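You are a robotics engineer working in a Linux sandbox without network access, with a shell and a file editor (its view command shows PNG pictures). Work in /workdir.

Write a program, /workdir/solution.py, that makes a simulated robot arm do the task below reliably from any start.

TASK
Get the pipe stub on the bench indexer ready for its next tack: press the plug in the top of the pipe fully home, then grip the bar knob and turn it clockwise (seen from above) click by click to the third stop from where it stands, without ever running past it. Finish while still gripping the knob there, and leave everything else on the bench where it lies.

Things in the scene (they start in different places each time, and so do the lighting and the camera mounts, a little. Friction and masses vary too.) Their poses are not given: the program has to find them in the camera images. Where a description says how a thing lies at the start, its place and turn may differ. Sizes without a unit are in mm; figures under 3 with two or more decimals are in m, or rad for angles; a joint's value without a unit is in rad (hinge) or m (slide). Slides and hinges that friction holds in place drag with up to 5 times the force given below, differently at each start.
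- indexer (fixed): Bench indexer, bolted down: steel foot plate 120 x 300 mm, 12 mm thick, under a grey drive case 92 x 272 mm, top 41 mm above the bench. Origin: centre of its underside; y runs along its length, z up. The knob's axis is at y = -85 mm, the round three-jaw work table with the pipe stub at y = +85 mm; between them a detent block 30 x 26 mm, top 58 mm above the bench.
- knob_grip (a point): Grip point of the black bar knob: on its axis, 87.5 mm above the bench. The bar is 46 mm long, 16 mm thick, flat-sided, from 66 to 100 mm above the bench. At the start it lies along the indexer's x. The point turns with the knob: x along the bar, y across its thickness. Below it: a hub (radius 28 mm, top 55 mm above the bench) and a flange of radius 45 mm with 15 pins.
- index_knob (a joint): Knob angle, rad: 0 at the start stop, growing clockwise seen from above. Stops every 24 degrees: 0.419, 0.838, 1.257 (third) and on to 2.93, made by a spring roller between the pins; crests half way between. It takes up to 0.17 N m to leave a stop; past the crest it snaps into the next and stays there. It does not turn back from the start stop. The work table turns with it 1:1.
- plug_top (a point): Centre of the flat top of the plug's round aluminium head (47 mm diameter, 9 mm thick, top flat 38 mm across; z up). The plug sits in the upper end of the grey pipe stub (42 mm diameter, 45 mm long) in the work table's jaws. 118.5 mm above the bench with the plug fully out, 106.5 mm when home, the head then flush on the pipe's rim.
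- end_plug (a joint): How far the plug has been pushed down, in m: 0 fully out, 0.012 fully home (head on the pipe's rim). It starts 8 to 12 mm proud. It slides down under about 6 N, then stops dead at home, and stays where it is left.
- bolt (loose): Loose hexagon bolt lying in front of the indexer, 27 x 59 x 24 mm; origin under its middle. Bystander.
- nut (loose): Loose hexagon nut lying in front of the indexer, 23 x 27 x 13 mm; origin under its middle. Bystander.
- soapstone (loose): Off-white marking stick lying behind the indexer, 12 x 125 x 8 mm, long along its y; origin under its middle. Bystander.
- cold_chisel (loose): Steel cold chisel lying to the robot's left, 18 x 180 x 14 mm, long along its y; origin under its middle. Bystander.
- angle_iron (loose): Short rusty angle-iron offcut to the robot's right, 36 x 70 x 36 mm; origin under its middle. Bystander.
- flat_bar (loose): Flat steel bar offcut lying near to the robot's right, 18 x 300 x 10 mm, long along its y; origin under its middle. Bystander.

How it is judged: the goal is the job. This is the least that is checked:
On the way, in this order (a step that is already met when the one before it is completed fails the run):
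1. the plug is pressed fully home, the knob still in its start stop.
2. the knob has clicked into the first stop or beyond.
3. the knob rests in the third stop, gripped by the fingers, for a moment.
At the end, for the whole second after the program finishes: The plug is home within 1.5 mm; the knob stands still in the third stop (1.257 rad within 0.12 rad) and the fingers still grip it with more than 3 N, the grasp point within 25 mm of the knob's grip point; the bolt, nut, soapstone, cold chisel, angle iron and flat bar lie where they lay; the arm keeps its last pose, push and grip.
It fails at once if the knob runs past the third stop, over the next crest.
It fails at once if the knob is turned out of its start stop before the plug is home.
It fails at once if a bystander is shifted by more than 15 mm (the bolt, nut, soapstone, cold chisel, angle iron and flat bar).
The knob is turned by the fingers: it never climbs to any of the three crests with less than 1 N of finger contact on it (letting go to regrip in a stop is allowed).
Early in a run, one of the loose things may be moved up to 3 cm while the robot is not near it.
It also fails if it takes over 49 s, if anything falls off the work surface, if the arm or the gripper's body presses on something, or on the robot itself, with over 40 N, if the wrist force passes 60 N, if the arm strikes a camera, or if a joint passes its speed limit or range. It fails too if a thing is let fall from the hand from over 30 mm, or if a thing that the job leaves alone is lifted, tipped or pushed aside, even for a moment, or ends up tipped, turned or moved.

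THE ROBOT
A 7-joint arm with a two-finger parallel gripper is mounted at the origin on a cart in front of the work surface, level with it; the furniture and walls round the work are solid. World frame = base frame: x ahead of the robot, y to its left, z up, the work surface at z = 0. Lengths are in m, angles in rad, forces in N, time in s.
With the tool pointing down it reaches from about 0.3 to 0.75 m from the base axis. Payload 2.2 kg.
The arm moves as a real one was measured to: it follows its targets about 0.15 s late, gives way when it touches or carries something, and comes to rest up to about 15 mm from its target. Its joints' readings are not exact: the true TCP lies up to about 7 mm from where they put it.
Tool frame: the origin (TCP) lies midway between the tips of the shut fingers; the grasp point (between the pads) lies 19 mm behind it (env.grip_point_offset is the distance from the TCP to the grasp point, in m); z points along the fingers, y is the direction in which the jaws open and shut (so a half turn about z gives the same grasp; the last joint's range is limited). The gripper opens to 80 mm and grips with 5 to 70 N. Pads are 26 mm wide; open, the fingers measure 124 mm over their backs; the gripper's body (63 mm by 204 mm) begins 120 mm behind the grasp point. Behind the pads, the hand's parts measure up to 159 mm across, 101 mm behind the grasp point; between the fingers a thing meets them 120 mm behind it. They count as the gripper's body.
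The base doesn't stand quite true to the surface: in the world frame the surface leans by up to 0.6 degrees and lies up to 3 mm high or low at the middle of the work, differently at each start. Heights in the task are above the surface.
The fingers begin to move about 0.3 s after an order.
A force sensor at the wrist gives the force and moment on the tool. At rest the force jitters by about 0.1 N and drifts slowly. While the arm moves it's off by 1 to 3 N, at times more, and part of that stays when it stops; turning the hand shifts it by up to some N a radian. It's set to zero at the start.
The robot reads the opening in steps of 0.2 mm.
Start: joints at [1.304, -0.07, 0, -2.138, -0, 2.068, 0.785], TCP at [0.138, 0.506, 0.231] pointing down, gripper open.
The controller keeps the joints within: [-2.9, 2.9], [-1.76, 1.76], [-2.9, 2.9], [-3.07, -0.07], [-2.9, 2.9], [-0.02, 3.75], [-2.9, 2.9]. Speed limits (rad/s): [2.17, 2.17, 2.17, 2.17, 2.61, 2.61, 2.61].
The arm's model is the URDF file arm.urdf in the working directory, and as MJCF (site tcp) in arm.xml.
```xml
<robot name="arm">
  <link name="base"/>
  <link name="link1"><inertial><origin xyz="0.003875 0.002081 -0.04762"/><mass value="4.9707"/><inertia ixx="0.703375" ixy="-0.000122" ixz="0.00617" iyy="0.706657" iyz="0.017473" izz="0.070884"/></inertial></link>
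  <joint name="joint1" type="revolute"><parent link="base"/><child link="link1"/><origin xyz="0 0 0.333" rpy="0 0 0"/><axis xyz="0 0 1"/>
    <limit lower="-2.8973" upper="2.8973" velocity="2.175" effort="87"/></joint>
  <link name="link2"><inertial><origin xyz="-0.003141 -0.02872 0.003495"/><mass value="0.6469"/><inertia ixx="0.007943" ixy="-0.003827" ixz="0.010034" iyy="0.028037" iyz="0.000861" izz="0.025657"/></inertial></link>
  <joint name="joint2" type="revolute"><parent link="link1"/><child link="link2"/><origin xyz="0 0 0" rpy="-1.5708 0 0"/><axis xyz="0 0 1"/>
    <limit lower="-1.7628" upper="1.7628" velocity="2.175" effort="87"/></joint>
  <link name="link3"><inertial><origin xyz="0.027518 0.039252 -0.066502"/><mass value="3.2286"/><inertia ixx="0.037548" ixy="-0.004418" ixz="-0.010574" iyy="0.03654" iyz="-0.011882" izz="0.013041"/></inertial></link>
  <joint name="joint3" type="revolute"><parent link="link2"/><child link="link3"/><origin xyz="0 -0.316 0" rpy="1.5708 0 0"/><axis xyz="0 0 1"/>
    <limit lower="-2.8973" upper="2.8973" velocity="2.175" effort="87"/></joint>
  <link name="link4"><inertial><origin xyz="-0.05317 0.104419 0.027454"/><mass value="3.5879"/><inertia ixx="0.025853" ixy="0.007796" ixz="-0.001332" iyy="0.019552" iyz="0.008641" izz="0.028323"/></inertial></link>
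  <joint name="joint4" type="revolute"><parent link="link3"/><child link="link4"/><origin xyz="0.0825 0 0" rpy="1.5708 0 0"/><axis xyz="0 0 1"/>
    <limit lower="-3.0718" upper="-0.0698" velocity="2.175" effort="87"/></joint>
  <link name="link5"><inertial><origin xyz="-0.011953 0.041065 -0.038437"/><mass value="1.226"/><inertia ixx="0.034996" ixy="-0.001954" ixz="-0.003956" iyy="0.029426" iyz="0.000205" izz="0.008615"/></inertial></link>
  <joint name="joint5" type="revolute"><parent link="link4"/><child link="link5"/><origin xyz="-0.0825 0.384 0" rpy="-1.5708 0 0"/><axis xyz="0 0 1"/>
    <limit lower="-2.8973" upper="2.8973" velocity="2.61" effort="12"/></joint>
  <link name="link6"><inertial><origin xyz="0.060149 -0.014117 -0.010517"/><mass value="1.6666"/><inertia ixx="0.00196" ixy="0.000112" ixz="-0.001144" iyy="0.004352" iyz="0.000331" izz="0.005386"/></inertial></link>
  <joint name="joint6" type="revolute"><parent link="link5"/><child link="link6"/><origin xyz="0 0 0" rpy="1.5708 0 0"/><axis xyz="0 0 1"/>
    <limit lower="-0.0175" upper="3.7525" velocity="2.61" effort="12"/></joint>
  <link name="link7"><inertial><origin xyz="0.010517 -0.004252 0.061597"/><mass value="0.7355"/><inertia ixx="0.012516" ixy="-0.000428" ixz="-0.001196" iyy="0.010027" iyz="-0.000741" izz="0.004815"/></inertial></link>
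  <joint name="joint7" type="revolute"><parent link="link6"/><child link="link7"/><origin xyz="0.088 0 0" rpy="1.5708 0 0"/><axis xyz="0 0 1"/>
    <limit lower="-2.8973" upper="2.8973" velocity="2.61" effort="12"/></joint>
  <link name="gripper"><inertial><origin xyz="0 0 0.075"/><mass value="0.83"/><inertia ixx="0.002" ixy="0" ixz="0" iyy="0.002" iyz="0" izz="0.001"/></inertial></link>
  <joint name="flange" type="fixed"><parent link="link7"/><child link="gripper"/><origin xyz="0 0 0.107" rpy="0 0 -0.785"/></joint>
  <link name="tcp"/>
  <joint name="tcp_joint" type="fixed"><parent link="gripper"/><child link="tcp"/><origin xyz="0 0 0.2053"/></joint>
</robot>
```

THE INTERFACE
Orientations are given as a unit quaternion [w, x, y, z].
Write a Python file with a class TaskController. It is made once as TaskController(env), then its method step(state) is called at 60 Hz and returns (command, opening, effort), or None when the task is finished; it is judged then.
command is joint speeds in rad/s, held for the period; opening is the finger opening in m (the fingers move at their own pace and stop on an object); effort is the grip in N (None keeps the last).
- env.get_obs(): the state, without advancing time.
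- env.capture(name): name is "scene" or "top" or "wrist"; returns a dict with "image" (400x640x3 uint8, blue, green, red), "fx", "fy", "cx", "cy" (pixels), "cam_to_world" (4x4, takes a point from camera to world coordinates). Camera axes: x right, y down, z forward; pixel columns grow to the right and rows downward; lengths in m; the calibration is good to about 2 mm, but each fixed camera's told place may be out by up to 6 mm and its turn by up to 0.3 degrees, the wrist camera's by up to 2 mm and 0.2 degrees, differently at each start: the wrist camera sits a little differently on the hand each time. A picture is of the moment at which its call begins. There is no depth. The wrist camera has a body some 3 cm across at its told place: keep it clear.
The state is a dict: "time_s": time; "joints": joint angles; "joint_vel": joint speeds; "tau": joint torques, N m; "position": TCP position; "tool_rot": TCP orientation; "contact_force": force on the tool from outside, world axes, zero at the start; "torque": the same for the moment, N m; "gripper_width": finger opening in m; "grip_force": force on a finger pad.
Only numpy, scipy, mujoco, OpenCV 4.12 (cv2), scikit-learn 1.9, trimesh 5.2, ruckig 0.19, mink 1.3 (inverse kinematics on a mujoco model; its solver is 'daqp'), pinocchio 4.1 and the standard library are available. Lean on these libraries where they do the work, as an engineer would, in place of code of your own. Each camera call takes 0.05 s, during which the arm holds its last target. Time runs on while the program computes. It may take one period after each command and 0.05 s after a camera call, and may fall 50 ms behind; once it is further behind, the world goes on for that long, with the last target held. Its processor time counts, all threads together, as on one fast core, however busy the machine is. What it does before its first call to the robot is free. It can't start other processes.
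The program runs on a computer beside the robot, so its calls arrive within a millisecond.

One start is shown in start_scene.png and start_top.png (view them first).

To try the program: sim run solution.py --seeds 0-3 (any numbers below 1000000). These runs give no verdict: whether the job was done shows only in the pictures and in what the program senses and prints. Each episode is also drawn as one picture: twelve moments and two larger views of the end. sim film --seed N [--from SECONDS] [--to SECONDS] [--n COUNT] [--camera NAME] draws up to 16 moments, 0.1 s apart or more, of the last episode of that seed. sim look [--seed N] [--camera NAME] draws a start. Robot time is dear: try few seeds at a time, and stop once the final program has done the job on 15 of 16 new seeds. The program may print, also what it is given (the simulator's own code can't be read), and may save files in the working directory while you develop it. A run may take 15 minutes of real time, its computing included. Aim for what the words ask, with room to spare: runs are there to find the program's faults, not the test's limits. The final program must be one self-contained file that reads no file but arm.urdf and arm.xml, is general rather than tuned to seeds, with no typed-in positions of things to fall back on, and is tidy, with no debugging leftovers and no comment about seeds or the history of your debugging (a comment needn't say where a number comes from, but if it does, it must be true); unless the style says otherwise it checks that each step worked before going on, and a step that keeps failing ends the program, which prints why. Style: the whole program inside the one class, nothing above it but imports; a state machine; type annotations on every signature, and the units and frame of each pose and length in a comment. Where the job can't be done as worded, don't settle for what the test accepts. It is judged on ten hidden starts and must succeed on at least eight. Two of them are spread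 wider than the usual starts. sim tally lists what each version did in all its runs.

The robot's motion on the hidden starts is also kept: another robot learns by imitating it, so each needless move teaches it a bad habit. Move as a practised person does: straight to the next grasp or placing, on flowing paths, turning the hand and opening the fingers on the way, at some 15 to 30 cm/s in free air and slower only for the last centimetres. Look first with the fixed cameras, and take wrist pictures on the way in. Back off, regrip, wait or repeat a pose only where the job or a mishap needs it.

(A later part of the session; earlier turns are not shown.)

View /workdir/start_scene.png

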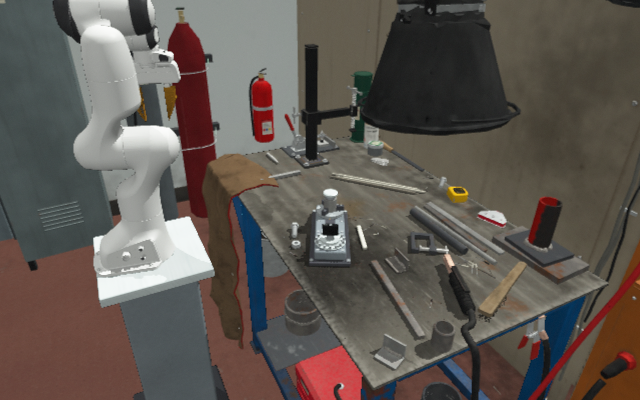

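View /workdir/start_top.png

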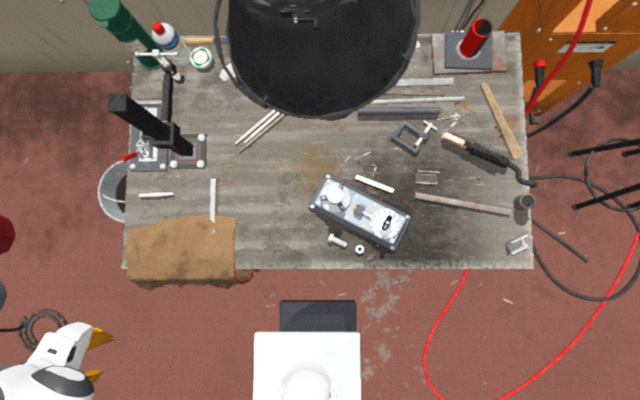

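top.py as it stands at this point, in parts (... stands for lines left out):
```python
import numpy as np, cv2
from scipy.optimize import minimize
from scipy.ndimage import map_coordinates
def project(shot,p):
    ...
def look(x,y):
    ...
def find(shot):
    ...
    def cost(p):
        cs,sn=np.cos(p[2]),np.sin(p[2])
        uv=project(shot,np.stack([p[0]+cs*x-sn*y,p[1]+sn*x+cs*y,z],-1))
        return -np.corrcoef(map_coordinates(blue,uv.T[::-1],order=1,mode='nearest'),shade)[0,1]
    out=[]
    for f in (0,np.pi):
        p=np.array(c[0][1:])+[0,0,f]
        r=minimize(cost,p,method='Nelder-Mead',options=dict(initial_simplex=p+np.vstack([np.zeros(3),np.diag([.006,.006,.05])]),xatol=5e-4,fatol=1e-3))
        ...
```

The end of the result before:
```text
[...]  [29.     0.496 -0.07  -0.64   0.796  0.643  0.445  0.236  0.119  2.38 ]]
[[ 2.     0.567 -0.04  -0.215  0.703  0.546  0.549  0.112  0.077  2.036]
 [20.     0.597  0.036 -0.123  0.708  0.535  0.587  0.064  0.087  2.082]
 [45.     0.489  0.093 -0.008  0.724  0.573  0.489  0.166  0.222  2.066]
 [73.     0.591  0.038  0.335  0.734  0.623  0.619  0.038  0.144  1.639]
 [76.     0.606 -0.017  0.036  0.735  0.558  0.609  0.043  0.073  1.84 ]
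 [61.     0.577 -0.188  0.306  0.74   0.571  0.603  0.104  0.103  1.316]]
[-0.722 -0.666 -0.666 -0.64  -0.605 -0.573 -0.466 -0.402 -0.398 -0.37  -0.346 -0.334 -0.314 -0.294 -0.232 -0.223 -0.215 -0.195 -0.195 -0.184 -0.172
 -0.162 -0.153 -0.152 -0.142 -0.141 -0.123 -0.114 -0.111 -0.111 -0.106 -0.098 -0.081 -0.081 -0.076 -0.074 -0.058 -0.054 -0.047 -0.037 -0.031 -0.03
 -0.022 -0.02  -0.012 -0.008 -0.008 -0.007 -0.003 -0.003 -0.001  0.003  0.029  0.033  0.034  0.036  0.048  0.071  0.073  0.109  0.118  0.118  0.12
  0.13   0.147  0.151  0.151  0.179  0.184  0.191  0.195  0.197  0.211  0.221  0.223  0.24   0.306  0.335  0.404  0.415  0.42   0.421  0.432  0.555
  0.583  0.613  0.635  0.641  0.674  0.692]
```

```bash
cd /workdir; cat > solution.py <<'E'
from typing import Any, Callable, Optional

import cv2
import mink
import mujoco
import numpy as np
import ruckig
from scipy.interpolate import BPoly
from scipy.ndimage import map_coordinates
from scipy.optimize import least_squares, minimize
from scipy.spatial import cKDTree
from scipy.spatial.transform import Rotation


class TaskController:
    """Presses the indexer's plug home, then turns its knob three stops clockwise.

    States: locate > approach > press > unload > transfer > grip > turn > settle.
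    A missed press or grip is tried again; a step that keeps failing ends the run.

    Units are m, rad, s and N. A "pose" is the TCP's [x, y, z, yaw] in the world frame with
    the tool pointing down. A "placement" is the indexer's [x, y, z, yaw, pitch, roll] in the
    world frame. The indexer frame has its origin under its middle, y towards the plug, z up.
    """

    DT = 1 / 60  # s, control period

    # The indexer: lengths in m, points in the indexer frame.
    PLUG_HOME = np.array([0.0, 0.085, 0.1065])  # top of the plug when home
    PLUG_STROKE = 0.012
    KNOB_GRIP = np.array([0.0, -0.085, 0.0875])
    BAR_THICKNESS = 0.016
    STOP_PITCH = np.radians(24)  # rad between stops
    STOPS = 3
    # Round bright heads: foot bolts, case screws, jaw screws and the screw on the bar.
    LANDMARKS = np.array(
        [(i * x, j * y, z) for i in (1, -1) for j in (1, -1)
         for x, y, z in ((0.053, 0.138, 0.0155), (0.036, 0.03, 0.0428), (0.036, 0.126, 0.0428))]
        + [(0.036, 0.085, 0.0696), (-0.018, 0.1162, 0.0696), (-0.018, 0.0538, 0.0696),
           (0.0, -0.085, 0.101)])

    # The arm's response.
    LAG = 0.17  # s by which the joints trail their targets
    JOINT_SLACK = np.array([0.016, 0.011, 0.016, 0.017, 0.008, 0.026, 0.011])  # rad, friction
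    JOINT_STIFFNESS = np.array([40.0, 30.0, 50.0, 25.0, 35.0, 25.0, 10.0])  # N m/rad
    TCP_STIFFNESS = 400.0  # N/m, on top of the joints' own
    MAX_JOINT_SPEED = 1.6  # rad/s
    WRIST_RANGE = 2.8  # rad, usable either way on the last joint

    # Motion and contact.
    TRAVEL_SPEED = 0.27  # m/s
    PRESS_SPEED = 0.03  # m/s
    TURN_SPEED = 0.7  # rad/s
    PRESS_FORCE = 37.0  # N, well above the stiffest plug's 30 N
    BUMP_FORCE = 12.0  # N, an unplanned contact
    GRIP_FORCE = 40.0  # N
    GRIP_OPENING = 0.046  # m
    MAX_TRIES = 3

    def __init__(self, env: Any) -> None:
        self.model = mujoco.MjModel.from_xml_path("arm.xml")
        self.ik = mink.Configuration(self.model)
        self.tcp_task = mink.FrameTask("tcp", "site", position_cost=1.0, orientation_cost=1.0)
        self.posture_task = mink.PostureTask(self.model, cost=[0, 0, 0.1, 0, 0, 0, 0])
        self.ik_limits = [mink.ConfigurationLimit(self.model)]
        self.otg = ruckig.Ruckig(1, self.DT)
        self.profile = ruckig.InputParameter(1)  # progress along a path (m) or a turn (rad)
        self.profile_out = ruckig.OutputParameter(1)

        self.env = env
        self.obs = env.get_obs()
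        joints = np.array(self.obs["joints"])
        self.ik.update(joints)
        self.posture_task.set_target(joints)
        self.target = joints.copy()  # rad, the sum of all commands sent
        self.expected = joints.copy()  # rad, where the lagging joints should be now
        self.slack = np.zeros(7)  # rad, lead that overcomes joint friction
        self.trim = np.zeros(7)  # rad, integrated tracking error
        self.push = 0.0  # N, downward force asked of the arm
        self.pose = self._measured_pose()  # the pose being commanded
        self.opening = self.obs["gripper_width"]  # m

        self.placement = np.zeros(6)
        self.grasp_yaw = 0.0  # rad, tool yaw relative to the indexer: none or a half turn
        self.sighted = False  # whether the wrist camera has confirmed the placement
        self.aim = np.zeros(3)  # m, indexer frame: where the current path takes the TCP
        self.path: Optional[BPoly] = None  # pose against the curve parameter, 0 to 1
        self.arc = np.zeros(0)  # m along the path at even steps of its parameter
        self.shift = np.zeros(4)  # pose offset that blends new sightings into the path
        self.looks: list[float] = []  # m before the path's end at which to take pictures

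        self.force = np.zeros(3)  # N, world frame, smoothed
        self.twist = 0.0  # N m about world z, smoothed; positive resists a clockwise turn
        self.force_zero = np.zeros(3)  # N, world frame, reading in free air
        self.touched = False
        self.plug_home = False
        self.clicks = 0
        self.twist_extreme = 0.0  # N m, highest value on a climb, lowest after a snap
        self.climbing = True

        self.tries: dict[str, int] = {}
        self.state: Optional[Callable[[], None]] = self._locate
        self.entered = self.steady_since = self.obs["time_s"]  # s

    def step(self, state: dict) -> Optional[tuple[np.ndarray, float, float]]:
        elapsed = state["time_s"] - self.obs["time_s"]
        self.obs = state
        self.force += 0.4 * (state["contact_force"] - self.force)
        self.twist += 0.4 * (state["torque"][2] - self.twist)
        self.state()
        if self.state is None:
            return None
        return self._servo(elapsed), self.opening, self.GRIP_FORCE

    # ------------------------------------------------------------------ states

    def _locate(self) -> None:
        """Find the indexer from above and set off for the plug, shutting the fingers."""
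        placement = self._find_from_above(self.env.capture("top"))
        if placement is None:
            self._may_retry("the top camera does not show the indexer")
            return
        self.placement = placement
        self.grasp_yaw = self._choose_grasp_yaw()
        self.opening = 0.0
        self._head_for_plug(rise=False)

    def _approach(self) -> None:
        """Sweep down to just above the plug, taking wrist pictures on the way."""
        arrived = self._follow_path()
        if self._bumped():
            self._finish("the hand met something on the way to the plug")
        elif not self.sighted and not self.looks:
            if self._may_retry("the wrist camera does not show the indexer"):
                self._head_for_plug(rise=True)
        elif arrived:
            self.force_zero = self.force.copy()
            self.touched = False
            self._enter(self._press)

    def _press(self) -> None:
        """Push the plug down until it stands still under the full pressing force."""
        home = self._pose_at(self.PLUG_HOME)
        load = self.force[2] - self.force_zero[2]  # N
        self.touched |= load > 3.0
        lowest = home[2] - (0.0 if self.touched else 0.005)  # m, world z
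        if self.pose[2] > lowest:
            self.pose[2] -= self.PRESS_SPEED * self.DT
        if self.touched:
            self.push += min(3.0 * (self.PRESS_FORCE - load), 40.0) * self.DT
        height = self.obs["position"][2] - home[2]  # m above home
        stalled = self._held(load > self.PRESS_FORCE - 2.5 and abs(self._tcp_velocity()[2]) < 0.004,
                             0.2)
        if stalled or self._age() > 4.0 or height < -0.012:
            self.plug_home = stalled and abs(height) < 0.005
            self._enter(self._unload)

    def _unload(self) -> None:
        """Take the force off before moving sideways, so as not to drag the work table round."""
        self.push = max(self.push - 120.0 * self.DT, 0.0)
        if self.push > 0.0:
            return
        if self.plug_home:
            self._head_for_knob()
        elif self._may_retry("the plug did not stop at its home height"):
            self._head_for_plug(rise=True)

    def _transfer(self) -> None:
        """Arc over to the knob, opening on the way, and lower the fingers round the bar."""
        arrived = self._follow_path()
        if self._age() > 0.15:
            self.opening = self.GRIP_OPENING
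        if self._age() > 0.6 and self._bumped():
            if self._may_retry("the fingers met something on the way to the knob"):
                self._head_for_knob()
        elif arrived:
            self.opening = 0.0
            self._enter(self._grip)

    def _grip(self) -> None:
        """Wait until the pads lie flat and firm on the bar."""
        if self._held(self._holding_bar(), 0.05):
            self.twist_extreme = self.twist
            self._start_profile(self.pose[3] - self._final_yaw(), self.TURN_SPEED, 2.0, 15.0)
            self._enter(self._turn)
        elif self._age() > 2.0 and self._may_retry("the fingers did not close on the bar"):
            self.opening = self.GRIP_OPENING
            self._enter(self._let_go)

    def _let_go(self) -> None:
        """Open up after a bad grip, then come in again."""
        if self.obs["gripper_width"] > self.GRIP_OPENING - 0.004:
            self._head_for_knob()
        elif self._age() > 2.0:
            self._finish("the fingers did not open")

    def _turn(self) -> None:
        """Turn clockwise about the knob's axis, counting the clicks."""
        remaining, arrived = self._advance_profile()
        self.pose[3] = self._final_yaw() + remaining
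        self._count_clicks()
        if self.obs["grip_force"] < 3.0:
            self._finish("the grip on the knob was lost")
        elif arrived:
            self._enter(self._settle)

    def _settle(self) -> None:
        """Check that the knob rests in the third stop, still gripped."""
        self._count_clicks()
        error = self._wrap(self._measured_pose()[3] - self._final_yaw())  # rad
        resting = abs(error) < 0.04 and abs(self.obs["joint_vel"][6]) < 0.05
        if self._held(resting and self._holding_bar() and self.clicks == self.STOPS, 0.3):
            self._finish(None)
        elif self._age() > 2.0:
            self._finish(f"the knob is not confirmed in the third stop: {self.clicks} clicks felt, "
                         f"hand {error:+.2f} rad from the stop")

    # ------------------------------------------------------------------ state helpers

    def _enter(self, state: Callable[[], None]) -> None:
        self.state = state
        self.entered = self.steady_since = self.obs["time_s"]

    def _age(self) -> float:
        """Seconds spent in the current state."""
        return self.obs["time_s"] - self.entered

    def _held(self, condition: bool, duration: float) -> bool:
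        """Whether a condition, checked at every step, has been true for `duration` s."""
        if not condition:
            self.steady_since = self.obs["time_s"]
        return self.obs["time_s"] - self.steady_since >= duration

    def _may_retry(self, fault: str) -> bool:
        """Count a fault, and end the run if it keeps coming back."""
        self.tries[fault] = self.tries.get(fault, 0) + 1
        if self.tries[fault] >= self.MAX_TRIES:
            self._finish(fault)
            return False
        print(f"Trying again: {fault}.")
        return True

    def _finish(self, fault: Optional[str]) -> None:
        print(f"Stopped: {fault}." if fault else "Done: plug home, knob held in the third stop.")
        self.state = None

    def _bumped(self) -> bool:
        return bool(np.linalg.norm(self.force) > self.BUMP_FORCE)

    def _holding_bar(self) -> bool:
        return (self.obs["grip_force"] > 0.6 * self.GRIP_FORCE
                and abs(self.obs["gripper_width"] - self.BAR_THICKNESS) < 0.004)

    def _count_clicks(self) -> None:
        """A click is the fall in resisting moment as the roller passes a crest."""
        sign = 1.0 if self.climbing else -1.0
        swing = sign * (self.twist_extreme - self.twist)  # N m back from the last extreme
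        if swing < 0.0:
            self.twist_extreme = self.twist
        elif swing > 0.07:
            self.clicks += self.climbing
            self.climbing = not self.climbing
            self.twist_extreme = self.twist

    # ------------------------------------------------------------------ planning

    def _choose_grasp_yaw(self) -> float:
        """The grasp needing the least hand rotation that leaves the wrist room for the turn."""
        knob = self._to_world(self.placement, self.KNOB_GRIP)
        joints = self.obs["joints"]
        swing = np.arctan2(knob[1], knob[0]) - joints[0]  # rad, base rotation to face the knob
        options = np.pi * np.arange(-2, 3)
        rotation = self.placement[3] + options - self.pose[3]
        wrist = joints[6] + swing - rotation  # rad, last joint at the grip
        fits = (wrist > -self.WRIST_RANGE) & (wrist + self.STOPS * self.STOP_PITCH < self.WRIST_RANGE)
        # A grasp with the camera on the far side is preferred: the wrist barely has to turn.
        return float(options[np.argmin(np.where(fits, abs(wrist - joints[6] / 2), np.inf))])

    def _pose_at(self, point: np.ndarray) -> np.ndarray:
        """Pose with the TCP at `point` (m, indexer frame) and the jaws square to the bar."""
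        return np.append(self._to_world(self.placement, point), self.placement[3] + self.grasp_yaw)

    def _final_yaw(self) -> float:
        """Tool yaw (rad, world frame) with the knob in the third stop."""
        return self.placement[3] + self.grasp_yaw - self.STOPS * self.STOP_PITCH

    def _head_for_plug(self, rise: bool) -> None:
        """Plan the path to the plug; with `rise`, go up first for a fresh view."""
        self.aim = self.PLUG_HOME + [0.0, 0.0, self.PLUG_STROKE + 0.006]
        above = self._pose_at(self.aim + [0.0, 0.0, 0.11])
        corners = [np.r_[self.pose[:2], above[2:]], above] if rise else [above]
        self._start_path(corners, [0.05] if rise else [0.15, 0.05], self.PRESS_SPEED)
        self._enter(self._approach)

    def _head_for_knob(self) -> None:
        """Plan the path to the knob: up, clear over the bar and straight down round it."""
        self.aim = self.KNOB_GRIP - [0.0, 0.0, self.env.grip_point_offset - 0.002]
        above = self._pose_at(self.aim + [0.0, 0.0, 0.085])
        self._start_path([np.r_[self.pose[:2], above[2:]], above, above], [0.07], 0.0)
        self._enter(self._transfer)

    def _start_path(self, corners: list[np.ndarray], looks: list[float], end_speed: float) -> None:
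        """Lay a Bezier curve from the present pose past the `corners` (poses) to the aim."""
        points = np.array([self.pose, *corners, self._pose_at(self.aim)])
        self.path = BPoly(points[:, None, :], [0.0, 1.0])
        steps = np.diff(self.path(np.linspace(0.0, 1.0, 400))[:, :3], axis=0)
        self.arc = np.append(0.0, np.cumsum(np.linalg.norm(steps, axis=1)))
        self.shift = np.zeros(4)
        self.looks = looks
        self._start_profile(self.arc[-1], self.TRAVEL_SPEED, 0.6, 3.0, braking=0.25,
                            end_speed=end_speed)

    def _follow_path(self) -> bool:
        """Move one period along the path; true at its end."""
        remaining, arrived = self._advance_profile()
        if self.looks and remaining < self.looks[0]:
            self.looks.pop(0)
            placement = self._find_from_wrist(self.env.capture("wrist"))
            if placement is not None:
                self.placement, self.sighted = placement, True
        self.shift += 0.12 * (self._pose_at(self.aim) - self.path(1.0) - self.shift)
        fraction = np.interp(self.arc[-1] - remaining, self.arc, np.linspace(0, 1, len(self.arc)))
        self.pose = self.path(fraction) + self.shift
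        return arrived

    def _start_profile(self, distance: float, speed: float, acceleration: float, jerk: float,
                       braking: Optional[float] = None, end_speed: float = 0.0) -> None:
        """Start a jerk-limited move from rest over `distance` (m or rad; limits to match)."""
        profile = self.profile
        profile.current_position, profile.target_position = [0.0], [distance]
        profile.current_velocity, profile.target_velocity = [0.0], [end_speed]
        profile.current_acceleration = [0.0]
        profile.max_velocity, profile.max_jerk = [speed], [jerk]
        profile.max_acceleration = [acceleration]
        profile.min_acceleration = [-(braking or acceleration)]

    def _advance_profile(self) -> tuple[float, bool]:
        """The distance left (m or rad) after one more period, and whether the move is over."""
        result = self.otg.update(self.profile, self.profile_out)
        self.profile_out.pass_to_input(self.profile)
        remaining = self.profile.target_position[0] - self.profile.current_position[0]
        return max(remaining, 0.0), result == ruckig.Result.Finished

    # ------------------------------------------------------------------ arm control

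    def _servo(self, elapsed: float) -> np.ndarray:
        """Joint speeds (rad/s) that realise the pose and push; `elapsed` s since the last step."""
        before = self.ik.q.copy()
        self.expected += (1 - np.exp(-elapsed / self.LAG)) * (before - self.expected)
        if self.state in (self._approach, self._transfer) and np.linalg.norm(self.force) < 5.0:
            error = self.expected - self.obs["joints"]
            self.trim = np.clip(self.trim + 2.0 * self.DT * error, -0.03, 0.03)

        rotation = mink.SO3.from_z_radians(self.pose[3]) @ mink.SO3.from_x_radians(np.pi)
        self.tcp_task.set_target(mink.SE3.from_rotation_and_translation(rotation, self.pose[:3]))
        velocity = mink.solve_ik(self.ik, [self.tcp_task, self.posture_task], self.DT, "daqp",
                                 damping=1e-6, limits=self.ik_limits)
        self.ik.integrate_inplace(velocity, self.DT)
        self.slack = np.clip(self.slack + 2.0 * (self.ik.q - before),
                             -self.JOINT_SLACK, self.JOINT_SLACK)

        # The arm is springy: offset the joints by the deflection that a vertical push causes.
        jacobian = self._jacobian()
        stiffness = np.diag(self.JOINT_STIFFNESS) + self.TCP_STIFFNESS * jacobian.T @ jacobian
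        deflection = np.linalg.solve(stiffness, -self.push * jacobian[2])

        wanted = self.ik.q + self.slack + self.trim + deflection
        command = np.clip((wanted - self.target) / self.DT,
                          -self.MAX_JOINT_SPEED, self.MAX_JOINT_SPEED)
        self.target += command * self.DT
        return command

    def _jacobian(self) -> np.ndarray:
        """TCP velocity (m/s, world frame) per joint speed (rad/s) at the commanded pose."""
        jacobian = np.zeros((3, 7))
        mujoco.mj_jacSite(self.model, self.ik.data, jacobian, None, self.model.site("tcp").id)
        return jacobian

    def _tcp_velocity(self) -> np.ndarray:
        """Measured TCP velocity, m/s in the world frame."""
        return self._jacobian() @ self.obs["joint_vel"]

    def _measured_pose(self) -> np.ndarray:
        x_axis = Rotation.from_quat(self.obs["tool_rot"], scalar_first=True).apply([1, 0, 0])
        return np.append(self.obs["position"], np.arctan2(x_axis[1], x_axis[0]))

    # ------------------------------------------------------------------ vision

    def _find_from_above(self, shot: dict) -> Optional[np.ndarray]:
        """Placement good to about 15 mm, from matching the indexer's light and dark parts."""
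        blue = shot["image"][..., 0].astype(np.float32)
        cell, half = 0.005, 33  # m per plan-view cell; cells from a template's centre to its edge
        xs, ys = np.mgrid[0.1:0.95:cell, -0.65:0.65:cell]  # m, world frame: all within reach
        pixels = self._project(shot, np.dstack([xs, ys, np.full_like(xs, 0.05)]))
        plan = cv2.remap(cv2.GaussianBlur(blue, (0, 0), 0.8), pixels.astype(np.float32), None,
                         cv2.INTER_LINEAR, borderMode=cv2.BORDER_REPLICATE)
        u, v = np.mgrid[-half:half + 1, -half:half + 1] * cell
        matches = []
        for yaw in np.radians(np.arange(-180, 180, 6)):
            x, y = np.cos(yaw) * u + np.sin(yaw) * v, np.cos(yaw) * v - np.sin(yaw) * u
            inside = (abs(x) < 0.065) & (abs(y) < 0.155)
            shade = self._appearance(x, y)[0]
            template = ((shade - shade[inside].mean()) * inside).astype(np.float32)
            _, score, _, (col, row) = cv2.minMaxLoc(cv2.matchTemplate(plan, template, cv2.TM_CCORR))
            matches.append((score, xs[row + half, 0], ys[0, col + half], yaw))

        x, y = np.mgrid[-0.062:0.063:0.004, -0.154:0.155:0.004].reshape(2, -1)
        shade, z = self._appearance(x, y)
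        surface = np.column_stack([x, y, z])  # m, indexer frame

        def mismatch(flat: np.ndarray) -> float:
            placement = np.array([flat[0], flat[1], 0.0, flat[2], 0.0, 0.0])
            seen = self._project(shot, self._to_world(placement, surface))
            values = map_coordinates(blue, seen.T[::-1], order=1, mode="nearest")
            return -np.corrcoef(values, shade)[0, 1]

        fits = []
        for flip in (0.0, np.pi):
            start = np.array(max(matches)[1:]) + [0.0, 0.0, flip]  # x, y (m), yaw (rad), world
            simplex = start + np.vstack([np.zeros(3), np.diag([0.006, 0.006, 0.05])])
            fits.append(minimize(mismatch, start, method="Nelder-Mead",
                                 options={"initial_simplex": simplex, "xatol": 5e-4, "fatol": 1e-3}))
        best = min(fits, key=lambda fit: fit.fun)
        if not best.fun < -0.5:
            return None
        return np.array([best.x[0], best.x[1], 0.0, self._wrap(best.x[2]), 0.0, 0.0])

    @staticmethod
    def _appearance(x: np.ndarray, y: np.ndarray) -> tuple[np.ndarray, np.ndarray]:
        """Brightness (0 to 1) and height (m) seen from above at x, y (m, indexer frame)."""
        shade, height = np.full(x.shape, 0.5), np.zeros(x.shape)
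        for part, part_shade, part_height in (
                ((abs(x) < 0.06) & (abs(y) < 0.15), 0.5, 0.012),  # foot plate
                ((abs(x) < 0.046) & (abs(y) < 0.136), 0.9, 0.041),  # drive case
                (np.hypot(x, y + 0.085) < 0.045, 1.0, 0.05),  # knob flange
                (np.hypot(x, y - 0.085) < 0.024, 1.0, 0.115),  # plug
                ((abs(x) < 0.015) & (abs(y) < 0.013), 0.45, 0.058),  # detent block
                ((abs(x) < 0.023) & (abs(y + 0.085) < 0.008), 0.0, 0.095)):  # bar
            shade[part], height[part] = part_shade, part_height
        return shade, height

    def _find_from_wrist(self, shot: dict) -> Optional[np.ndarray]:
        """Placement refined by fitting the landmarks to the round heads in a wrist picture."""
        heads = self._round_heads(shot["image"])
        if len(heads) < 6:
            return None
        tree = cKDTree(heads)

        # Search around the present placement for the one that puts most landmarks on heads.
        reach = 0.008 if self.sighted else 0.024  # m
        offsets = np.mgrid[-reach:reach + 1e-6:0.004, -reach:reach + 1e-6:0.004,
                           -0.007:0.008:0.007].reshape(3, -1).T  # m, world frame
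        turns = [0.0] if self.sighted else np.linspace(-0.075, 0.075, 7)  # rad
        blank = np.ones(shot["image"].shape[:2], np.uint8)
        blank[tuple(np.rint(heads).astype(int).T[::-1])] = 0
        distance = np.minimum(cv2.distanceTransform(blank, cv2.DIST_L2, 3), 7.0)  # pixels
        candidates = []
        for turn in turns:
            turned = self.placement + [0.0, 0.0, 0.0, turn, 0.0, 0.0]
            pixels = self._project(shot, self._to_world(turned, self.LANDMARKS) + offsets[:, None])
            cost = cv2.remap(distance, pixels.astype(np.float32), None, cv2.INTER_NEAREST,
                             borderValue=7.0).sum(axis=1)
            candidates.append((cost.min(), turned + np.append(offsets[cost.argmin()], [0, 0, 0])))
        placement = min(candidates, key=lambda candidate: candidate[0])[1]

        def residuals(trial: np.ndarray, points: np.ndarray, seen: np.ndarray) -> np.ndarray:
            misses = self._project(shot, self._to_world(trial, points)) - seen
            return np.append(misses, trial[4:] / 0.03)  # the indexer stands nearly level

        for gate in (6.0, 3.0, 1.5):  # pixels
            gaps, nearest = tree.query(self._project(shot, self._to_world(placement, self.LANDMARKS)))
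            matched = gaps < gate
            if matched.sum() < 6:
                return None
            placement = least_squares(residuals, placement, loss="soft_l1", f_scale=0.5,
                                      x_scale="jac", ftol=1e-3, max_nfev=10,
                                      args=(self.LANDMARKS[matched], heads[nearest[matched]])).x
        return placement

    @staticmethod
    def _round_heads(image: np.ndarray) -> np.ndarray:
        """Centres (column, row) of small discs brighter than all round them, lit or shaded."""
        level = cv2.GaussianBlur(np.log(image[..., 0].astype(np.float32) + 20), (0, 0), 0.7)
        rings = [cv2.circle(np.zeros((2 * r + 1, 2 * r + 1), np.uint8), (r, r), r, 1) for r in (6, 8)]
        surround = np.minimum(*(cv2.dilate(level, ring) for ring in rings))
        contrast = cv2.erode(level, np.ones((3, 3), np.uint8)) - surround
        peaks = cv2.connectedComponentsWithStats((contrast > 0.05).astype(np.uint8))[3][1:]
        half = 9  # pixels from a patch's centre to its edge
        centres = []
        for col, row in np.rint(peaks).astype(int):
            if not (half <= row < level.shape[0] - half and half <= col < level.shape[1] - half):
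                continue
            patch = level[row - half:row + half + 1, col - half:col + half + 1]
            bright = patch > level[row, col] - 0.5 * max(contrast[row, col], 0.05)
            labels = cv2.connectedComponents(bright.astype(np.uint8), connectivity=4)[1]
            disc = np.argwhere(labels == labels[half, half])
            if len(disc) < 12:
                continue
            narrow, wide = np.linalg.eigvalsh(np.cov(disc.T))
            if wide < min(2.2 * narrow, 14.0):
                centres.append(disc.mean(axis=0)[::-1] + [col - half, row - half])
        return np.array(centres)

    # ------------------------------------------------------------------ geometry

    @staticmethod
    def _to_world(placement: np.ndarray, points: np.ndarray) -> np.ndarray:
        """Points (m) from the indexer frame to the world frame."""
        return points @ Rotation.from_euler("ZYX", placement[3:]).as_matrix().T + placement[:3]

    @staticmethod
    def _project(shot: dict, points: np.ndarray) -> np.ndarray:
        """Pixels (column, row) of points given in m in the world frame."""
        local = (points - shot["cam_to_world"][:3, 3]) @ shot["cam_to_world"][:3, :3]
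        return local[..., :2] / local[..., 2:] * [shot["fx"], shot["fy"]] + [shot["cx"], shot["cy"]]

    @staticmethod
    def _wrap(angle: float) -> float:
        """The same angle (rad) between -pi and pi."""
        return (angle + np.pi) % (2 * np.pi) - np.pi
E
cat > tail.txt <<'E'


import pickle, os, time
_Base = TaskController
class TaskController(_Base):
    def __init__(s, env):
        super().__init__(env); s.log=[]; s.shots=[]; s.last=None
    def _find_from_wrist(s, shot):
        t=time.process_time(); r=super()._find_from_wrist(shot); t=time.process_time()-t
        n=0
        if r is not None: n=(cKDTree(s._round_heads(shot['image'])).query(s._project(shot,s._to_world(r,s.LANDMARKS)))[0]<1.5).sum()
        print('look',round(s.obs['time_s'],2),None if r is None else ((r-s.placement)*1e3).round(1),n,round(t,3))
        s.shots.append((s.obs,shot,s.placement,r)); return r
    def step(s, st):
        r=super().step(st)
        n=s.state.__name__ if s.state else None
        if n!=s.last:
            print(round(st['time_s'],2),n,'plug',((st['position']-s._pose_at(s.PLUG_HOME)[:3])*1e3).round(1) if n in('_press','_unload') else '', 'F',s.force.round(1),'w',round(st['gripper_width'],4),s.clicks); s.last=n
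        s.log.append(dict(st,state=n,pose=s.pose.copy(),mp=s._measured_pose(),target=s.target.copy(),q=s.ik.q.copy(),push=s.push,trim=s.trim.copy(),pl=s.placement.copy(),tw=s.twist,clicks=s.clicks))
        if r is None:
            f='data/r%03d.pk'%len(os.listdir('data'))
            print(f,s.placement.round(3))
            pickle.dump(dict(log=s.log,shots=s.shots,end=s.env.capture('wrist')),open(f,'wb'))
        return r
E
cat > show.py <<'E'
import pickle,sys,numpy as np
from scipy.spatial.transform import Rotation as R
np.set_printoptions(suppress=True,linewidth=200)
L=pickle.load(open(sys.argv[1],'rb'))['log']
for l in L[::int(sys.argv[2])]:
    if len(sys.argv)>3 and l['state'] not in sys.argv[3:]: continue
    z=R.from_quat(l['tool_rot'],scalar_first=True).apply([0,0,1])
    print('%.2f %-9s z %.1f'%(l['time_s'],l['state'],1e3*(l['position'][2]-l['pl'][2])),((l['mp']-l['pose'])*1e3).round(1),(z[:2]*1e3).round(),'F',l['contact_force'].round(1),'push %.0f tw %.3f ang %.3f w %.1f g %.1f c%d'%(l['push'],l['tw'],l['pl'][3]-l['mp'][3],l['gripper_width']*1e3,l['grip_force'],l['clicks']))
E
cat solution.py tail.txt > dev.py; sim run dev.py --seeds 20; python show.py data/r003.pk 5
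```

```text
seed 20: ran (11.35 s)
  peaks (forces smoothed over 0.04 s; joint_speed as a share of its limit): {'wrist_N': 37.75, 'joint_speed': 0.28}
  printed:
    0.0 _approach plug  F [0. 0. 0.] w 0.0804 0
    look 2.18 [ 11.5  10.2   5.9  15.8 -16.1  -3. ] 8 0.018
    look 2.7 [-1.3 -2.6 -0.6 -1.3  0.7 -1.3] 12 0.008
    3.32 _press plug [-4.3  5.6 22.2] F [ 1.5 -0.9  0.2] w 0.0005 0
    4.47 _unload plug [-10.2   4.8  -4.7] F [ 1.2 -0.3 37.7] w 0.0005 0
    4.63 _transfer plug  F [-0.3 -0.5 31.9] w 0.0005 0
    look 5.65 [-3.4 -2.2 -0.9  1.3 -1.2 -4.5] 11 0.008
    6.5 _grip plug  F [ 0.9 -0.4 -0.1] w 0.046 0
    7.22 _turn plug  F [-0.  -2.1  0.4] w 0.0139 0
    9.5 _settle plug  F [-8.2 -3.5  7.5] w 0.014 3
    Done: plug home, knob held in the third stop.
    10.0 None plug  F [-8.  -3.5  7.5] w 0.014 3
    data/r003.pk [ 0.596  0.036  0.004 -0.099 -0.017 -0.009]
seed 20 drawn, picture: /workdir/pics/film_4_20.png
1 run
0.00 _approach z 230.9 [0. 0. 0. 0.] [-0. -1.] F [0. 0. 0.] push 0 tw 0.000 ang -1.419 w 80.4 g 0.0 c0
0.13 _approach z 230.9 [-0.2  0.2 -0.   0.6] [-0. -1.] F [-0.  -0.2 -0.2] push 0 tw -0.001 ang -1.419 w 80.4 g 0.0 c0
0.22 _approach z 230.9 [-1.7  1.5  0.   5.4] [-0. -1.] F [-0.  -0.  -0.2] push 0 tw 0.002 ang -1.419 w 80.4 g 0.0 c0
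0.30 _approach z 230.7 [-5.4  4.7 -0.2 17.1] [-0. -1.] F [-0.5  0.6  1.1] push 0 tw 0.006 ang -1.418 w 80.4 g 0.0 c0
0.38 _approach z 229.4 [-8.6  8.6 -1.5 30.7] [-1. -4.] F [-1.5  1.7  1.1] push 0 tw 0.018 ang -1.409 w 79.4 g 0.0 c0
0.47 _approach z 226.9 [-10.8  12.2  -4.   44.4] [-3. -9.] F [-0.5  1.1 -1.1] push 0 tw 0.011 ang -1.390 w 72.8 g 0.0 c0
0.55 _approach z 225.6 [-14.5  17.1  -5.4  62.1] [ -5. -12.] F [-1.3  0.9 -1.3] push 0 tw 0.009 ang -1.366 w 64.7 g 0.0 c0
0.63 _approach z 226.0 [-19.2  22.6  -4.8  80.3] [ -5. -12.] F [-1.6 -0.5  0.2] push 0 tw 0.007 ang -1.335 w 56.4 g 0.0 c0
0.72 _approach z 227.8 [-23.   26.4  -2.9  93.7] [ -5. -10.] F [-0.6  1.4  1.3] push 0 tw 0.011 ang -1.296 w 48.2 g 0.0 c0
0.80 _approach z 229.8 [-24.7  27.5  -0.6 100.2] [-5. -8.] F [-1.3 -0.7 -0.3] push 0 tw 0.014 ang -1.250 w 39.9 g 0.0 c0
0.88 _approach z 231.4 [-25.3  26.3   1.4 102.2] [-5. -6.] F [-1.5 -0.7  1.5] push 0 tw 0.004 ang -1.199 w 31.4 g 0.0 c0
0.97 _approach z 232.1 [-26.3  24.6   2.5 102.7] [-6. -5.] F [-0.5  0.1  1.7] push 0 tw -0.000 ang -1.147 w 23.2 g 0.0 c0
1.05 _approach z 231.8 [-27.8  23.8   2.9 103.2] [-5. -3.] F [2.1 0.7 0.6] push 0 tw 0.006 ang -1.095 w 14.9 g 0.0 c0
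1.13 _approach z 230.9 [-29.8  24.1   2.6 104.1] [-4. -0.] F [1.3 0.2 0.1] push 0 tw -0.001 ang -1.043 w 6.6 g 0.0 c0
1.22 _approach z 229.6 [-31.5  25.1   2.2 105.2] [-3.  2.] F [-2.6  1.7  1.1] push 0 tw 0.005 ang -0.991 w 1.2 g 0.0 c0
1.30 _approach z 228.3 [-32.7  26.4   2.  106.2] [-1.  4.] F [ 0.   0.8 -0.1] push 0 tw 0.005 ang -0.939 w 0.5 g 0.0 c0
1.38 _approach z 226.9 [-33.6  27.2   1.8 107.1] [-0.  5.] F [ 1.3 -0.8  0. ] push 0 tw 0.011 ang -0.888 w 0.5 g 0.0 c0
1.47 _approach z 225.5 [-34.8  27.1   1.7 107.8] [1. 5.] F [0.8 0.4 1.9] push 0 tw 0.005 ang -0.835 w 0.5 g 0.0 c0
1.55 _approach z 224.4 [-34.9  28.    2.2 108.3] [4. 8.] F [-0.4 -0.5 -1.7] push 0 tw 0.009 ang -0.783 w 0.5 g 0.0 c0
1.63 _approach z 226.2 [-32.3  31.2   5.8 109.2] [15. 17.] F [ 0.3 -2.1 -2.2] push 0 tw 0.006 ang -0.732 w 0.5 g 0.0 c0
1.72 _approach z 229.5 [-29.5  34.1  11.3 110. ] [25. 23.] F [-0.1  0.6  0.7] push 0 tw 0.004 ang -0.680 w 0.5 g 0.0 c0
1.80 _approach z 229.8 [-28.8  34.6  13.9 109.9] [27. 22.] F [ 1.3  2.8 -0.7] push 0 tw 0.016 ang -0.627 w 0.5 g 0.0 c0
1.88 _approach z 226.7 [-29.1  33.5  13.5 109.1] [25. 18.] F [1.6 2.3 0.7] push 0 tw 0.012 ang -0.574 w 0.5 g 0.0 c0
1.97 _approach z 221.7 [-29.6  32.   11.7 107.8] [21. 14.] F [0.4 0.7 0.6] push 0 tw 0.014 ang -0.520 w 0.5 g 0.0 c0
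2.05 _approach z 216.4 [-30.1  30.9   9.9 106.7] [17. 10.] F [1.6 0.6 0.8] push 0 tw 0.003 ang -0.467 w 0.5 g 0.0 c0
2.13 _approach z 211.4 [-30.6  30.2   9.1 105.7] [13.  7.] F [ 2.2 -0.5  0.3] push 0 tw 0.003 ang -0.414 w 0.5 g 0.0 c0
2.27 _approach z 198.3 [-23.9  17.6   4.9  68.7] [9. 4.] F [ 3.5 -0.9  1.8] push 0 tw 0.003 ang -0.315 w 0.5 g 0.0 c0
2.35 _approach z 194.1 [-29.1  16.2   4.2  73.1] [6. 2.] F [-0.3 -1.7  0.1] push 0 tw 0.001 ang -0.276 w 0.5 g 0.0 c0
2.43 _approach z 191.4 [-32.4  20.2   6.4  78.9] [6. 2.] F [-0.3  1.5  0.1] push 0 tw 0.016 ang -0.241 w 0.5 g 0.0 c0
2.52 _approach z 189.1 [-31.4  23.9   9.9  79. ] [9. 3.] F [ 0.1  0.8 -0.1] push 0 tw 0.021 ang -0.204 w 0.5 g 0.0 c0
2.60 _approach z 185.3 [-27.4  24.1  12.7  73.6] [9. 3.] F [ 0.5 -0.5  1. ] push 0 tw 0.016 ang -0.165 w 0.5 g 0.0 c0
2.68 _approach z 179.6 [-22.5  21.4  14.1  64.7] [7. 2.] F [0.7 0.1 1.6] push 0 tw 0.019 ang -0.128 w 0.5 g 0.0 c0
2.82 _approach z 167.9 [-12.   13.6   9.7  38.1] [-1. -0.] F [1.9 0.4 1.2] push 0 tw 0.002 ang -0.079 w 0.5 g 0.0 c0
2.90 _approach z 160.9 [-11.1  14.   10.8  35.8] [-7. -1.] F [2.5 0.4 1. ] push 0 tw 0.010 ang -0.059 w 0.5 g 0.0 c0
2.98 _approach z 155.0 [-10.1  14.1  12.5  29.4] [-10.  -1.] F [ 1.4 -0.4  1.3] push 0 tw 0.019 ang -0.040 w 0.5 g 0.0 c0
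3.07 _approach z 148.7 [-8.3 12.3 13.1 20.3] [-10.  -1.] F [ 1.5 -0.9  1.2] push 0 tw 0.016 ang -0.024 w 0.5 g 0.0 c0
3.15 _approach z 141.9 [-6.1  9.2 11.7 11.3] [-11.  -1.] F [ 1.8 -0.1  0.4] push 0 tw 0.015 ang -0.012 w 0.5 g 0.0 c0
3.23 _approach z 134.8 [-4.5  6.7  8.6  4.7] [-12.  -1.] F [ 0.4 -1.1  0.2] push 0 tw 0.019 ang -0.005 w 0.5 g 0.0 c0
3.32 _press    z 128.3 [-4.1  5.4  4.2  1.2] [-16.  -2.] F [ 1.5 -1.   0.1] push 0 tw 0.018 ang -0.001 w 0.5 g 0.0 c0
3.40 _press    z 122.7 [-4.5  5.2  1.1  0.3] [-20.  -2.] F [ 0.9 -0.9  0.1] push 0 tw 0.019 ang -0.000 w 0.5 g 0.0 c0
3.48 _press    z 118.7 [-5.7  5.3 -0.4  0.4] [-23.  -3.] F [ 1.2 -0.3  0.1] push 0 tw 0.018 ang -0.000 w 0.5 g 0.0 c0
3.57 _press    z 115.5 [-7.5  5.1 -1.1  0.3] [-26.  -4.] F [ 1.  -0.7  0.4] push 0 tw 0.017 ang -0.000 w 0.5 g 0.0 c0
3.65 _press    z 112.3 [-9.2  4.8 -1.8  0.2] [-29.  -4.] F [ 1.8 -0.1  6.2] push 0 tw 0.017 ang -0.000 w 0.5 g 4.1 c0
3.73 _press    z 111.9 [-9.1  4.8  0.3  0.2] [-28.  -4.] F [ 0.7 -0.6  8.3] push 3 tw 0.022 ang -0.000 w 0.5 g 3.9 c0
3.82 _press    z 110.7 [-9.5  4.7  1.5  0.2] [-27.  -4.] F [ 3.  -0.9  9.7] push 7 tw 0.026 ang -0.000 w 0.5 g 4.1 c0
3.90 _press    z 106.0 [-9.7  4.7 -0.7  0.3] [-25.  -3.] F [4.1 0.2 9.9] push 10 tw 0.012 ang -0.000 w 0.5 g 4.6 c0
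3.98 _press    z 102.0 [-9.1  4.9 -3.6  0.2] [-24.  -3.] F [-3.9 -1.3 31.8] push 13 tw 0.021 ang -0.000 w 0.5 g 15.3 c0
4.07 _press    z 102.0 [-9.7  4.7 -3.6  0.1] [-24.  -3.] F [ 1.2 -0.3 30. ] push 15 tw 0.019 ang -0.000 w 0.5 g 14.8 c0
4.15 _press    z 101.9 [-9.8  4.7 -3.7  0.1] [-25.  -3.] F [ 1.1 -0.4 31.1] push 17 tw 0.025 ang -0.000 w 0.5 g 15.6 c0
4.23 _press    z 101.7 [-9.9  4.7 -4.   0.1] [-25.  -3.] F [ 1.3 -0.5 34.3] push 18 tw 0.023 ang -0.000 w 0.5 g 17.3 c0
4.32 _press    z 101.6 [-9.9  4.7 -4.1  0.1] [-25.  -3.] F [ 1.2 -0.3 36.5] push 18 tw 0.025 ang -0.000 w 0.5 g 18.4 c0
4.40 _press    z 101.5 [-9.9  4.6 -4.1  0. ] [-25.  -3.] F [ 1.3 -0.3 37.6] push 19 tw 0.030 ang -0.000 w 0.5 g 18.8 c0
4.48 _unload   z 101.5 [-9.9  4.6 -4.2  0.1] [-25.  -3.] F [ 1.  -0.1 37.8] push 16 tw 0.023 ang -0.000 w 0.5 g 18.9 c0
4.57 _unload   z 101.5 [-9.9  4.7 -4.1  0.1] [-25.  -3.] F [ 1.1 -0.2 37.6] push 6 tw 0.021 ang -0.000 w 0.5 g 18.9 c0
4.65 _transfer z 102.4 [-9.3  4.8 -3.2  0.1] [-23.  -3.] F [-1.4 -0.7 25. ] push 0 tw 0.023 ang -0.000 w 0.5 g 12.7 c0
4.73 _transfer z 103.5 [-8.9  4.9 -2.6  0. ] [-22.  -2.] F [-1.  -0.9 11.8] push 0 tw 0.022 ang -0.000 w 0.5 g 5.6 c0
4.82 _transfer z 103.5 [-8.9  5.1 -5.2  0.1] [-22.  -2.] F [-0.4 -0.8 12.3] push 0 tw 0.034 ang -0.000 w 0.5 g 6.1 c0
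4.90 _transfer z 103.9 [ -8.6   7.1 -10.7   0.1] [-21.  -2.] F [-0.7 -0.8  7.6] push 0 tw 0.024 ang -0.000 w 0.5 g 4.0 c0
4.98 _transfer z 105.3 [ -7.4  13.4 -17.4  -0.2] [-19.  -2.] F [ 0.8  0.3 -0.4] push 0 tw 0.021 ang 0.000 w 0.5 g 0.0 c0
5.07 _transfer z 108.4 [ -7.3  23.7 -22.4  -2.4] [-22.  -2.] F [ 1.   0.3 -0.2] push 0 tw 0.022 ang 0.002 w 0.5 g 0.0 c0
5.15 _transfer z 114.3 [ -8.   34.5 -23.5  -5. ] [-30.  -4.] F [ 2.1  1.8 -0.6] push 0 tw 0.017 ang 0.005 w 2.7 g 0.0 c0
5.23 _transfer z 123.0 [ -6.1  42.  -20.   -7.4] [-32.  -4.] F [0.2 2.6 1.6] push 0 tw 0.020 ang 0.007 w 9.6 g 0.0 c0
5.32 _transfer z 132.8 [ -2.9  43.8 -13.6 -10. ] [-30.  -3.] F [ 2.1 -2.1  1.9] push 0 tw 0.022 ang 0.010 w 17.7 g 0.0 c0
5.40 _transfer z 141.0 [ -0.8  40.   -6.9 -12.4] [-27.  -2.] F [ 1.  -1.8  0.3] push 0 tw 0.019 ang 0.012 w 26.2 g 0.0 c0
5.48 _transfer z 145.8 [ -0.6  33.8  -1.2 -13.5] [-24.  -1.] F [-0.4 -2.3  1.2] push 0 tw 0.023 ang 0.013 w 34.5 g 0.0 c0
5.57 _transfer z 147.4 [ -2.5  28.4   3.8 -12.7] [-25.  -0.] F [ 0.3 -1.1  1.4] push 0 tw 0.024 ang 0.013 w 42.6 g 0.0 c0
5.65 _transfer z 147.6 [ -3.9  24.7  10.5 -10.4] [-26.   1.] F [-0.6 -1.8  1.2] push 0 tw 0.016 ang 0.012 w 45.5 g 0.0 c0
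5.78 _transfer z 141.1 [ 0.1 13.9 15.4 -5.7] [-7.  1.] F [ 0.4 -1.7  2.2] push 0 tw 0.018 ang 0.006 w 46.0 g 0.0 c0
5.87 _transfer z 132.5 [-1.1 12.2 19.1 -2.2] [-5.  1.] F [0.9 0.6 1.7] push 0 tw 0.018 ang 0.002 w 46.0 g 0.0 c0
5.95 _transfer z 119.2 [-3.8 10.1 16.9  1.2] [-7.  1.] F [-0.6 -1.6 -0. ] push 0 tw 0.016 ang -0.001 w 46.0 g 0.0 c0
6.03 _transfer z 104.6 [-5.2  8.5 11.8  3.4] [-7.  1.] F [-1.  -1.2 -0.7] push 0 tw 0.012 ang -0.003 w 46.0 g 0.0 c0
6.12 _transfer z 92.0 [-4.8  7.9  7.   4.8] [-6.  1.] F [ 0.7  0.5 -0.8] push 0 tw 0.021 ang -0.005 w 46.0 g 0.0 c0
6.20 _transfer z 82.8 [-3.2  7.9  3.8  5.4] [-4.  1.] F [ 1.1 -0.8  0.1] push 0 tw 0.023 ang -0.005 w 46.0 g 0.0 c0
6.28 _transfer z 77.1 [-1.5  7.8  2.3  5.4] [-1.  1.] F [0.4 0.7 0.1] push 0 tw 0.019 ang -0.005 w 46.0 g 0.0 c0
6.37 _transfer z 73.9 [-0.4  7.5  1.7  5. ] [1. 0.] F [0.4 0.3 0.1] push 0 tw 0.013 ang -0.005 w 46.0 g 0.0 c0
6.45 _transfer z 72.7 [0.3 6.8 1.3 4.2] [3. 0.] F [ 0.8 -0.6  0.1] push 0 tw 0.024 ang -0.004 w 46.0 g 0.0 c0
6.53 _grip     z 72.6 [0.5 5.7 1.2 3.3] [4. 0.] F [ 1.  -0.4 -0.1] push 0 tw 0.025 ang -0.003 w 46.0 g 0.0 c0
6.62 _grip     z 72.6 [0.6 4.5 1.3 2.4] [5. 0.] F [ 0.6 -0.3  0.1] push 0 tw 0.023 ang -0.002 w 46.0 g 0.0 c0
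6.70 _grip     z 72.6 [0.6 3.8 1.3 2. ] [5. 0.] F [ 0.6 -0.3  0.1] push 0 tw 0.026 ang -0.002 w 46.0 g 0.0 c0
6.78 _grip     z 72.6 [0.6 3.8 1.3 2. ] [5. 0.] F [ 0.9 -0.3  0. ] push 0 tw 0.021 ang -0.002 w 46.0 g 0.0 c0
6.87 _grip     z 72.6 [0.6 3.7 1.3 1.9] [5. 0.] F [ 0.8 -0.3  0. ] push 0 tw 0.021 ang -0.002 w 42.6 g 0.0 c0
6.95 _grip     z 72.6 [0.6 3.8 1.3 2. ] [5. 0.] F [ 0.7 -0.3 -0.1] push 0 tw 0.021 ang -0.002 w 35.2 g 0.0 c0
7.03 _grip     z 72.6 [0.6 3.8 1.3 2. ] [5. 0.] F [ 0.7 -0.3  0.1] push 0 tw 0.020 ang -0.002 w 27.0 g 0.0 c0
7.12 _grip     z 72.6 [0.5 2.6 1.3 2.6] [ 5. -2.] F [ 0.1 -7.9  0.2] push 0 tw 0.051 ang -0.003 w 18.8 g 4.0 c0
7.20 _grip     z 72.6 [0.3 0.8 1.3 1.6] [ 5. -2.] F [-0.1 -4.6  0.5] push 0 tw 0.012 ang -0.002 w 13.9 g 40.0 c0
7.28 _turn     z 72.6 [0.3 0.6 1.3 2.4] [ 5. -3.] F [-0.4 -1.4  0.3] push 0 tw -0.006 ang -0.002 w 13.9 g 40.0 c0
7.37 _turn     z 72.6 [ 0.3  0.7  1.3 10.2] [ 5. -3.] F [-0.3 -1.7  0.2] push 0 tw -0.014 ang -0.002 w 13.9 g 40.0 c0
7.45 _turn     z 72.6 [ 0.3  0.7  1.3 31. ] [ 5. -3.] F [-0.3 -1.8  0.3] push 0 tw -0.007 ang -0.002 w 13.9 g 40.0 c0
7.53 _turn     z 72.6 [ 0.3  0.6  1.3 61.8] [ 5. -3.] F [-0.4 -2.2  0.2] push 0 tw 0.082 ang 0.002 w 13.9 g 40.0 c0
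7.62 _turn     z 72.6 [ 0.3  0.7  1.3 97.7] [ 5. -3.] F [-0.  -2.3 -0.5] push 0 tw 0.223 ang 0.015 w 14.0 g 40.0 c0
7.70 _turn     z 72.6 [  0.3   0.7   1.3 128.1] [ 5. -3.] F [-0.2 -2.  -0. ] push 0 tw 0.222 ang 0.041 w 13.9 g 40.0 c0
7.78 _turn     z 72.6 [  0.3   0.6   1.3 145.7] [ 5. -3.] F [-0.8 -1.5  0.8] push 0 tw 0.196 ang 0.082 w 13.9 g 40.0 c0
7.87 _turn     z 72.6 [  0.3   0.5   1.3 153.6] [ 5. -3.] F [-0.5 -1.6 -0. ] push 0 tw 0.152 ang 0.132 w 13.9 g 40.0 c1
7.95 _turn     z 72.6 [  0.3   0.4   1.3 156.5] [ 5. -3.] F [-1.4 -2.1  0.6] push 0 tw 0.110 ang 0.188 w 13.9 g 40.0 c1
8.03 _turn     z 72.6 [  0.3   0.4   1.3 157. ] [ 5. -3.] F [-1.3 -2.2  1. ] push 0 tw 0.072 ang 0.245 w 13.9 g 40.0 c1
8.12 _turn     z 72.6 [  0.3   0.3   1.3 156.4] [ 5. -3.] F [-2.2 -2.7  1.5] push 0 tw 0.034 ang 0.304 w 13.9 g 40.0 c1
8.20 _turn     z 72.6 [  0.3   0.1   1.3 155.2] [ 5. -3.] F [-1.5 -2.6  1. ] push 0 tw -0.007 ang 0.364 w 13.9 g 40.0 c1
8.28 _turn     z 72.6 [  0.3   0.1   1.3 153.8] [ 5. -3.] F [-3.6 -2.6  2.8] push 0 tw 0.026 ang 0.424 w 13.9 g 40.0 c1
8.37 _turn     z 72.6 [  0.2   0.    1.2 158.4] [ 4. -3.] F [-2.7 -2.3  2.9] push 0 tw 0.211 ang 0.477 w 14.0 g 40.0 c1
8.45 _turn     z 72.6 [  0.2  -0.1   1.2 159.9] [ 4. -3.] F [-3.6 -3.2  3.3] push 0 tw 0.170 ang 0.534 w 13.9 g 40.0 c1
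8.53 _turn     z 72.6 [  0.2  -0.1   1.2 159.7] [ 4. -3.] F [-5.5 -3.3  3.2] push 0 tw 0.128 ang 0.593 w 13.9 g 40.0 c2
8.62 _turn     z 72.6 [  0.2  -0.2   1.2 158.7] [ 4. -3.] F [-6.  -3.6  4.5] push 0 tw 0.085 ang 0.652 w 13.9 g 40.0 c2
8.70 _turn     z 72.5 [  0.1  -0.3   1.2 157.4] [ 4. -3.] F [-6.8 -3.5  5.6] push 0 tw 0.050 ang 0.712 w 13.9 g 40.0 c2
8.78 _turn     z 72.5 [  0.1  -0.3   1.1 155.9] [ 4. -3.] F [-8.2 -3.5  6.7] push 0 tw 0.018 ang 0.772 w 13.9 g 40.0 c2
8.87 _turn     z 72.5 [  0.   -0.4   1.1 154.2] [ 4. -3.] F [-8.3 -3.2  7.9] push 0 tw -0.034 ang 0.832 w 14.0 g 40.0 c2
8.95 _turn     z 72.5 [ -0.1  -0.5   1.1 158. ] [ 4. -3.] F [-8.2 -2.8  7.4] push 0 tw 0.223 ang 0.886 w 14.0 g 40.0 c2
9.03 _turn     z 72.5 [ -0.1  -0.5   1.1 159.9] [ 4. -2.] F [-7.7 -2.9  7.3] push 0 tw 0.192 ang 0.943 w 14.0 g 40.0 c2
9.12 _turn     z 72.5 [ -0.2  -0.5   1.1 157. ] [ 3. -2.] F [-7.4 -4.2  7.3] push 0 tw 0.147 ang 1.001 w 14.0 g 40.0 c3
9.20 _turn     z 72.5 [ -0.3  -0.6   1.1 143.1] [ 3. -2.] F [-7.3 -3.   8. ] push 0 tw 0.100 ang 1.060 w 14.0 g 40.0 c3
9.28 _turn     z 72.5 [ -0.4  -0.6   1.1 118.1] [ 3. -2.] F [-7.4 -3.2  7.3] push 0 tw 0.054 ang 1.116 w 14.0 g 40.0 c3
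9.37 _turn     z 72.4 [-0.5 -0.6  1.1 87. ] [ 3. -2.] F [-8.  -3.5  8.1] push 0 tw 0.016 ang 1.164 w 14.0 g 40.0 c3
9.45 _turn     z 72.5 [-0.5 -0.6  1.1 54.8] [ 3. -2.] F [-8.  -3.4  7.4] push 0 tw -0.025 ang 1.202 w 14.0 g 40.0 c3
9.53 _settle   z 72.5 [-0.6 -0.7  1.1 30.3] [ 3. -2.] F [-7.8 -4.3  7.6] push 0 tw -0.060 ang 1.226 w 14.0 g 40.0 c3
9.62 _settle   z 72.4 [-0.6 -0.7  1.1 16.7] [ 3. -2.] F [-8.1 -3.6  7.4] push 0 tw -0.080 ang 1.240 w 14.0 g 40.0 c3
9.70 _settle   z 72.4 [-0.6 -0.7  1.1 10. ] [ 3. -2.] F [-8.1 -3.6  7.6] push 0 tw -0.079 ang 1.247 w 14.0 g 40.1 c3
9.78 _settle   z 72.4 [-0.6 -0.7  1.1  6.8] [ 3. -2.] F [-8.5 -3.5  7.4] push 0 tw -0.069 ang 1.250 w 14.0 g 40.1 c3
9.87 _settle   z 72.4 [-0.6 -0.7  1.1  6.2] [ 3. -2.] F [-8.  -3.7  7.2] push 0 tw -0.023 ang 1.250 w 14.0 g 40.1 c3
9.95 _settle   z 72.4 [-0.6 -0.7  1.1  6.1] [ 3. -2.] F [-8.  -3.7  7.3] push 0 tw -0.018 ang 1.251 w 14.0 g 40.1 c3
```

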